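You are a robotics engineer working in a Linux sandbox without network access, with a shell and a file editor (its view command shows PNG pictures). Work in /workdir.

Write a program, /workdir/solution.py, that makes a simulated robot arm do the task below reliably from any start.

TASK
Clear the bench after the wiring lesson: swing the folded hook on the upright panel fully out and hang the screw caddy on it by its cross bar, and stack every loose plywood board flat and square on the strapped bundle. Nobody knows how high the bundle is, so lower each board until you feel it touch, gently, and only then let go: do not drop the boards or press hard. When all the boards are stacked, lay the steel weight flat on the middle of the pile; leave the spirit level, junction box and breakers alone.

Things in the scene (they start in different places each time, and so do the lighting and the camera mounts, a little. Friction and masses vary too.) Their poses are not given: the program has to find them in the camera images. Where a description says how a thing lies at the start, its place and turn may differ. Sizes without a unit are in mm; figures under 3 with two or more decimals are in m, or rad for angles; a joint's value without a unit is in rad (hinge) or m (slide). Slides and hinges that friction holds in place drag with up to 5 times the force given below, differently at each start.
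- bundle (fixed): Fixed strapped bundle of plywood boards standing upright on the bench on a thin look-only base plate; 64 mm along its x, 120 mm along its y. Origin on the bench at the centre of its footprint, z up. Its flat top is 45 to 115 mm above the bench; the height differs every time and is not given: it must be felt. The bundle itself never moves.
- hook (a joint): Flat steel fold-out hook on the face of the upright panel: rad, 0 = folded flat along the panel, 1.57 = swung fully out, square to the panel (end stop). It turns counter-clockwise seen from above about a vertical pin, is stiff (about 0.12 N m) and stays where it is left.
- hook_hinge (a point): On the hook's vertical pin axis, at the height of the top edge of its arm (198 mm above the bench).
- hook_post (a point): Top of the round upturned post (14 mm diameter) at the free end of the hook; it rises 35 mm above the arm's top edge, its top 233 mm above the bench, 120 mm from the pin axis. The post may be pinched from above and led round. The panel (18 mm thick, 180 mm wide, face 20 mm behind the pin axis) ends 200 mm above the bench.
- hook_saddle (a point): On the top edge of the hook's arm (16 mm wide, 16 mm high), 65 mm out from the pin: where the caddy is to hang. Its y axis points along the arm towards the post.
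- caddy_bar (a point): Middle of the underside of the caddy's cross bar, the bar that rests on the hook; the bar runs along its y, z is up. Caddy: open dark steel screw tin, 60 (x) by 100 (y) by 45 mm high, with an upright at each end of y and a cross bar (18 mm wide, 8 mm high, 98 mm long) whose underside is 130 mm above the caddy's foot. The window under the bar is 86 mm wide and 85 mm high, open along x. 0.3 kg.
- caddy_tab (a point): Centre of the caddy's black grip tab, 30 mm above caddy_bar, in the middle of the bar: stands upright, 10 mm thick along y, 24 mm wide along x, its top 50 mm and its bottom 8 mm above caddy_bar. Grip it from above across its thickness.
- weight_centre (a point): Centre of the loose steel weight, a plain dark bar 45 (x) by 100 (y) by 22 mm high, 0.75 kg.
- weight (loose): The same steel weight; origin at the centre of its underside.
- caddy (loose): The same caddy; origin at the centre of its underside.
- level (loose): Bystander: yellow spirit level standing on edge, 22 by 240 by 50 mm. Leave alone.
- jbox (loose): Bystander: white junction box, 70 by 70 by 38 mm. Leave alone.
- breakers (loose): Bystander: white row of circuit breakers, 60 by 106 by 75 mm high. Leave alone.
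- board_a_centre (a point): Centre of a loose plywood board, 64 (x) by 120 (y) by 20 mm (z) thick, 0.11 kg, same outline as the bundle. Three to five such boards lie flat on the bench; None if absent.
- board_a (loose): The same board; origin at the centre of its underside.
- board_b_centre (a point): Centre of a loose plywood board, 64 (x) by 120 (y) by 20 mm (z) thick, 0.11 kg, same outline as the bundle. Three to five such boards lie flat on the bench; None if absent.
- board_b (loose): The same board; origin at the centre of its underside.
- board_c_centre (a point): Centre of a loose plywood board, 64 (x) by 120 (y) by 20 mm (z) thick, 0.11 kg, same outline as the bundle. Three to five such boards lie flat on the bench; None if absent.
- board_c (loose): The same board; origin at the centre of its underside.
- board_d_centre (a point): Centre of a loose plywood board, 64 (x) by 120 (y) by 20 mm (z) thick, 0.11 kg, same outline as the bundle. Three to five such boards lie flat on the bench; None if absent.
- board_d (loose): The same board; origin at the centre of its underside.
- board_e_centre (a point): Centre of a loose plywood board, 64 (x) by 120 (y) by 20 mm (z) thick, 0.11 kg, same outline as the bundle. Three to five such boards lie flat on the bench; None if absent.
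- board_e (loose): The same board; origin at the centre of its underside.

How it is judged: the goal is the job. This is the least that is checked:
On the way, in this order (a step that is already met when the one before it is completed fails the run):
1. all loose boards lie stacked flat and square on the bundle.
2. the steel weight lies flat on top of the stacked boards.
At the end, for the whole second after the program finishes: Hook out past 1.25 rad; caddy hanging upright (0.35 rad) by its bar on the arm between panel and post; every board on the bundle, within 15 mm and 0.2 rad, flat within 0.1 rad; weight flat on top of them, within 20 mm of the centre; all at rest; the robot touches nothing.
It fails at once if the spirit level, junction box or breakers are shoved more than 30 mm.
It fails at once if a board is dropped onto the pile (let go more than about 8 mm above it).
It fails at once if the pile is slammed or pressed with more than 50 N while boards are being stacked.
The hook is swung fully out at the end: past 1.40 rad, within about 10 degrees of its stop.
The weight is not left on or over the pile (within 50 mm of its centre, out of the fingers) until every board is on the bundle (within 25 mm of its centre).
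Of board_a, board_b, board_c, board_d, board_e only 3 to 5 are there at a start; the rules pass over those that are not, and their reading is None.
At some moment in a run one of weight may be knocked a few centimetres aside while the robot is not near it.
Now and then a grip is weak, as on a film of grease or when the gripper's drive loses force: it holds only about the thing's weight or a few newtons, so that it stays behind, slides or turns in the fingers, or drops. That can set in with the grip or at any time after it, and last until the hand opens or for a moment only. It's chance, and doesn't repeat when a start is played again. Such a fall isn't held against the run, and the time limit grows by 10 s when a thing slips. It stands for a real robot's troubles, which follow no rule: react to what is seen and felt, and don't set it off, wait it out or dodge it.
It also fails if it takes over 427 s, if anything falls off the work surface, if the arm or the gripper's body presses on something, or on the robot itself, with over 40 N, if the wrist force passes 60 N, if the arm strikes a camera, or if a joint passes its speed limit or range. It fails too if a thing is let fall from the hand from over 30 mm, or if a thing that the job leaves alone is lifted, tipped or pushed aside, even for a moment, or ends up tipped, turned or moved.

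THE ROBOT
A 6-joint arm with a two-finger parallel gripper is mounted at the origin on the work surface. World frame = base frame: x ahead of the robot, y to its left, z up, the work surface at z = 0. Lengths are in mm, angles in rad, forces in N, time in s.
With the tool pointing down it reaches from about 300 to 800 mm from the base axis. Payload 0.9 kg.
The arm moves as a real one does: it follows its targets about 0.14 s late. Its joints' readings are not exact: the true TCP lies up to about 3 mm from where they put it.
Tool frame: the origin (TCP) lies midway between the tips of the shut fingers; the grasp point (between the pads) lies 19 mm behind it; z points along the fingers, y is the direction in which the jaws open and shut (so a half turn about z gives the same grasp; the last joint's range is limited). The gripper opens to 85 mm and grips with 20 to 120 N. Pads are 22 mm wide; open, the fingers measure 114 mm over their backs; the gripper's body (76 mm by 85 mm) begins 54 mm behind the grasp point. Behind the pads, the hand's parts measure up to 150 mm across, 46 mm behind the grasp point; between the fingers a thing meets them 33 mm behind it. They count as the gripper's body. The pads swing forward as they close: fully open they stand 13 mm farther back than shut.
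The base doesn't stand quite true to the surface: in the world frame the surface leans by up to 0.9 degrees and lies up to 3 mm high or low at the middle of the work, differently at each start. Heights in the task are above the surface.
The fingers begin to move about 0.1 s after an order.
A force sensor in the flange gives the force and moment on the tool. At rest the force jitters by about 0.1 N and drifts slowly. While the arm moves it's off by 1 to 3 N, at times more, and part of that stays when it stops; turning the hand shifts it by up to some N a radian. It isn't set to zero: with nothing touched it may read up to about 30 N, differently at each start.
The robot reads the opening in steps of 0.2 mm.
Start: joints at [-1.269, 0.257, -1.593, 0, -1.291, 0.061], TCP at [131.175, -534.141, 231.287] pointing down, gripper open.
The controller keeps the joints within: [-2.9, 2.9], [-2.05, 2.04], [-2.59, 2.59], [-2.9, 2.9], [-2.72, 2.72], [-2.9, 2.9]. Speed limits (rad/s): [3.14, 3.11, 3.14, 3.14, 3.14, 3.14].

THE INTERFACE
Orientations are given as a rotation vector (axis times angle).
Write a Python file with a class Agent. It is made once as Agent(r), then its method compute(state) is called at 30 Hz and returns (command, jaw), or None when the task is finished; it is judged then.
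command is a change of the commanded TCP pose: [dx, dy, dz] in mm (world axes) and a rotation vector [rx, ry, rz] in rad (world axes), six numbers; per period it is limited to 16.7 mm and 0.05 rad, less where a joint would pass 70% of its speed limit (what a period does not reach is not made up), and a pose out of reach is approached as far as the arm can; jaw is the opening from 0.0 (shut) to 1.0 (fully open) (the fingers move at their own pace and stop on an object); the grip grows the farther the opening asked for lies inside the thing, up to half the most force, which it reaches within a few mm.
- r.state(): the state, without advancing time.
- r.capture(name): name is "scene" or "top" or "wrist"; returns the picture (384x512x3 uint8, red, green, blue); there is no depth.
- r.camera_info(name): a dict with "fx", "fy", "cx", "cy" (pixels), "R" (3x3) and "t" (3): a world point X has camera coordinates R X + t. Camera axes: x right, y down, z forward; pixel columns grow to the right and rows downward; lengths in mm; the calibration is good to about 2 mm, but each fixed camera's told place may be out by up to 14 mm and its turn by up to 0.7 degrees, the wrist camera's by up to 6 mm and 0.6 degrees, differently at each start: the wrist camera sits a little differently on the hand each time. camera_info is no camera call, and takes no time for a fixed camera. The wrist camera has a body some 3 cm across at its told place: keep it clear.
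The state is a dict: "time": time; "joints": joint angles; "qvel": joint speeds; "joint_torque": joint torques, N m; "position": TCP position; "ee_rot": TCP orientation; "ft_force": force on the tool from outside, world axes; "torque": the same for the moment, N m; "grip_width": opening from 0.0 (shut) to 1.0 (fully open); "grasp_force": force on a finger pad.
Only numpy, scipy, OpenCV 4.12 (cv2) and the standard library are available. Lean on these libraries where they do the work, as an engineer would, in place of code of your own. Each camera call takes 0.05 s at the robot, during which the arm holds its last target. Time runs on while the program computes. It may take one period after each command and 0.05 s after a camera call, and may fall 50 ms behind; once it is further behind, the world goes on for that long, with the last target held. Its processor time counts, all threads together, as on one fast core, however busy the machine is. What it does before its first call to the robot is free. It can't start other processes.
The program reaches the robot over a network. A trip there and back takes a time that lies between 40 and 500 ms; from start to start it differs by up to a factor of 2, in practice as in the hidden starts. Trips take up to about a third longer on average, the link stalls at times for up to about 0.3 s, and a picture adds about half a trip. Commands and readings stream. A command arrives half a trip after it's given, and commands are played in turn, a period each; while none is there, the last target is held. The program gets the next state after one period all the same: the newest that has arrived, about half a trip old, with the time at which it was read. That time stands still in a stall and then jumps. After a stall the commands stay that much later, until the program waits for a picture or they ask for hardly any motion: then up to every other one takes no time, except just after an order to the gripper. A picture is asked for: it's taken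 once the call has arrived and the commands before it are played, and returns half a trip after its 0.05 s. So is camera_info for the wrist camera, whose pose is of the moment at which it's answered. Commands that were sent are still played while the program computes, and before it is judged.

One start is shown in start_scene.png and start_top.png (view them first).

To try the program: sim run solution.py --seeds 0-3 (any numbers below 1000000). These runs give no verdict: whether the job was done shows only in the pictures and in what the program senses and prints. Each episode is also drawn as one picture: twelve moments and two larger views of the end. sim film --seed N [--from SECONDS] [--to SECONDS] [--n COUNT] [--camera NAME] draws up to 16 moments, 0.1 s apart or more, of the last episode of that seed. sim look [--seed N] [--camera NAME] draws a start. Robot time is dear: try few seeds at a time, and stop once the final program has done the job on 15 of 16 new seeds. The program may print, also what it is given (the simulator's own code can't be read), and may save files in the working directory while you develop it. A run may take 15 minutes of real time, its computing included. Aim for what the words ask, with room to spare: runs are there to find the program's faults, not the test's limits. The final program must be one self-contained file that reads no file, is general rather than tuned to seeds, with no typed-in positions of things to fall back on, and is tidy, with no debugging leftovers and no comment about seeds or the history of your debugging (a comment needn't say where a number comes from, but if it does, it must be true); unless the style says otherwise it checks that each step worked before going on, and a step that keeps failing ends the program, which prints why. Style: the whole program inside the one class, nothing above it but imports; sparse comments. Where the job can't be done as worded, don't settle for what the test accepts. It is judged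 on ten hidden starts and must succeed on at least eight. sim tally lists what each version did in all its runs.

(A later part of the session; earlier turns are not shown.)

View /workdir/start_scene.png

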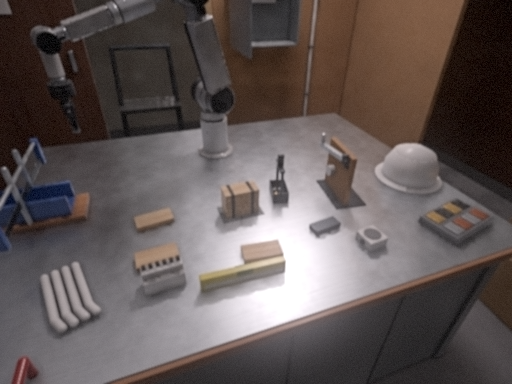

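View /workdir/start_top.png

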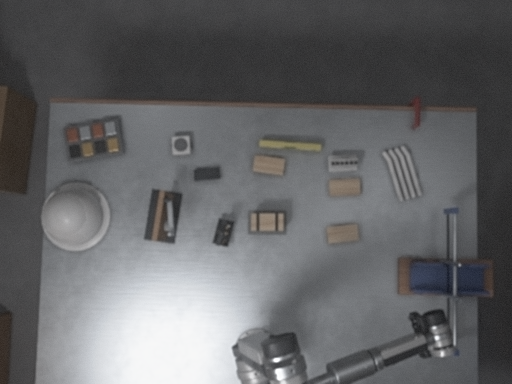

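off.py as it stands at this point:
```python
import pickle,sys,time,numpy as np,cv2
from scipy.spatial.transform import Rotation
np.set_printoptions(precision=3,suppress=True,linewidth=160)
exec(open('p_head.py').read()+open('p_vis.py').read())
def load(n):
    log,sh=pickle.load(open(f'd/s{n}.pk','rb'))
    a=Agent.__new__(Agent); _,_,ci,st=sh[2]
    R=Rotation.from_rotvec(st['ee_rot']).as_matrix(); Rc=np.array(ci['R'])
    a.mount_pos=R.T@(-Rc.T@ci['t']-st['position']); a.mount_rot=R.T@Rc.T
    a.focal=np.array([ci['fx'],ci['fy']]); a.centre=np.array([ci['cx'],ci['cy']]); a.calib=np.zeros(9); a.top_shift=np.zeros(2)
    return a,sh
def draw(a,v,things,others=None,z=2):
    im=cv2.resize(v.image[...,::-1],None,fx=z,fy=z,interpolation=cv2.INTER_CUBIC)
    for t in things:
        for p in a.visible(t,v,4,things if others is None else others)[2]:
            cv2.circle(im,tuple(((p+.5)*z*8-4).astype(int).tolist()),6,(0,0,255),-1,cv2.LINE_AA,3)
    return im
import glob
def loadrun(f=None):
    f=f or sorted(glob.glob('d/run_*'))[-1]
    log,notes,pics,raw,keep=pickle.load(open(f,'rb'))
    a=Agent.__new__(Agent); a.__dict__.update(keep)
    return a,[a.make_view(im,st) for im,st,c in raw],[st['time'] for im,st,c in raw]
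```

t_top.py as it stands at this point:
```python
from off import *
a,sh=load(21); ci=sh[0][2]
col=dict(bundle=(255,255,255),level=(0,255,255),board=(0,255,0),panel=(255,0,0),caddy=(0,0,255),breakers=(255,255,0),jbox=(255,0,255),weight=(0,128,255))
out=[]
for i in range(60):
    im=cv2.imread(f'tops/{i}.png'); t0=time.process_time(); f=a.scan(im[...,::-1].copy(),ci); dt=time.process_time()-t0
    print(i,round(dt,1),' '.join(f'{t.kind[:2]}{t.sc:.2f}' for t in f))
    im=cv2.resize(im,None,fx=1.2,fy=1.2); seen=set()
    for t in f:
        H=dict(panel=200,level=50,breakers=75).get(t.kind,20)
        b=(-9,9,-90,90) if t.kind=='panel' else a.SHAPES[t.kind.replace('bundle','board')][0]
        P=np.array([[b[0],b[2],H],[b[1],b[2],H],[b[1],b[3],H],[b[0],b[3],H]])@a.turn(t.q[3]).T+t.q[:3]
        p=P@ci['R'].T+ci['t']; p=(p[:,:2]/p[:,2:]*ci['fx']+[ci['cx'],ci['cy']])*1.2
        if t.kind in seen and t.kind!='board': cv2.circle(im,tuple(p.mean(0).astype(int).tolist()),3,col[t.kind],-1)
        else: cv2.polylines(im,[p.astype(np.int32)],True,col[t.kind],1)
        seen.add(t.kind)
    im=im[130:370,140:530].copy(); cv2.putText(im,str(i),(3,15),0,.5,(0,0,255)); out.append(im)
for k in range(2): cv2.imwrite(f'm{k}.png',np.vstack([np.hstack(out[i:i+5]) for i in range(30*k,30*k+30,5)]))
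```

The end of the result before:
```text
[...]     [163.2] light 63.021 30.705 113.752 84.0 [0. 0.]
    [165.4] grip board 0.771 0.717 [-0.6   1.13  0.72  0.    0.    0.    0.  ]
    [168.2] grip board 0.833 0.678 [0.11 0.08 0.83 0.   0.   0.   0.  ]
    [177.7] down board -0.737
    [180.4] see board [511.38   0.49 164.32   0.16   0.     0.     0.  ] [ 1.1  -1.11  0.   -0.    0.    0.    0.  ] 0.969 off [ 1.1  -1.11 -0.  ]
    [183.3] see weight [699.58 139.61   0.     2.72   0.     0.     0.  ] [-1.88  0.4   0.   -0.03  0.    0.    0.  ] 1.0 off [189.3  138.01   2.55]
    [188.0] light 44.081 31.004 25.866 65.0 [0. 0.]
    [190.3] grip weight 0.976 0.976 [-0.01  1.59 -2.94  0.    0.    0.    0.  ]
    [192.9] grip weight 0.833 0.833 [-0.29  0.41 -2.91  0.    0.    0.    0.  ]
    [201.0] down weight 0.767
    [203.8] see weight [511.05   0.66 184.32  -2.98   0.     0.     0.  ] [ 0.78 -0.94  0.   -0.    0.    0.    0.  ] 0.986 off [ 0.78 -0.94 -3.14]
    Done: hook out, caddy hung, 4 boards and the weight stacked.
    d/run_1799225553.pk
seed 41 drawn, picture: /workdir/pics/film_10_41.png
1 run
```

```bash
cd /workdir; ls d; cat > t_b.py <<'E'
from off import *
o=[]
for f in sorted(glob.glob('d/run_*'))[1:]:
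    a,V,T=loadrun(f); b=[t for t in a.things if t.kind=='breakers'][0]; print(b.q,b.support)
    for v in a_best(a,b,V) if 0 else sorted(V,key=lambda v:-len(a.visible(b,v,10)[0]))[:4]:
        im=draw(a,v,[b],z=3); c=(a.project(b.q[:3]+[0,0,40],a.camera(v))*3).astype(int)
        o.append(cv2.getRectSubPix(im,(500,440),(float(c[0]),float(c[1]))))
cv2.imwrite('m.png',np.vstack([np.hstack(o[i:i+4]) for i in range(0,len(o),4)]))
E
python3 t_b.py; sed -i "s/{t.sc:.2f}//" t_top.py; python3 t_top.py >/dev/null
```

View /workdir/m.png

View /workdir/m0.png

```text
ex1_0.pk
fit13.pk
fit21.pk
fit27.pk
fit41.pk
run_1799224728.pk
run_1799225030.pk
run_1799225240.pk
run_1799225416.pk
run_1799225553.pk
s13.pk
s21.pk
s27.pk
s41.pk
[ 723.061 -378.379    0.       2.938    0.       0.       0.   ] 0.6790830945558739
Traceback (most recent call last):
  File "/workdir/t_b.py", line 5, in <module>
    for v in a_best(a,b,V) if 0 else sorted(V,key=lambda v:-len(a.visible(b,v,10)[0]))[:4]:
                                     ~~~~~~^^^^^^^^^^^^^^^^^^^^^^^^^^^^^^^^^^^^^^^^^^^
  File "/workdir/t_b.py", line 5, in <lambda>
    for v in a_best(a,b,V) if 0 else sorted(V,key=lambda v:-len(a.visible(b,v,10)[0]))[:4]:
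                                                                ~~~~~~~~~^^^^^^^^
  File "<string>", line 287, in visible
AttributeError: 'types.SimpleNamespace' object has no attribute 'outline_only'
Traceback (most recent call last):
  File "/workdir/t_top.py", line 15, in <module>
    else: cv2.polylines(im,[p.astype(np.int32)],True,col[t.kind],1)
                                                     ~~~^^^^^^^^
KeyError: 'slab'
```

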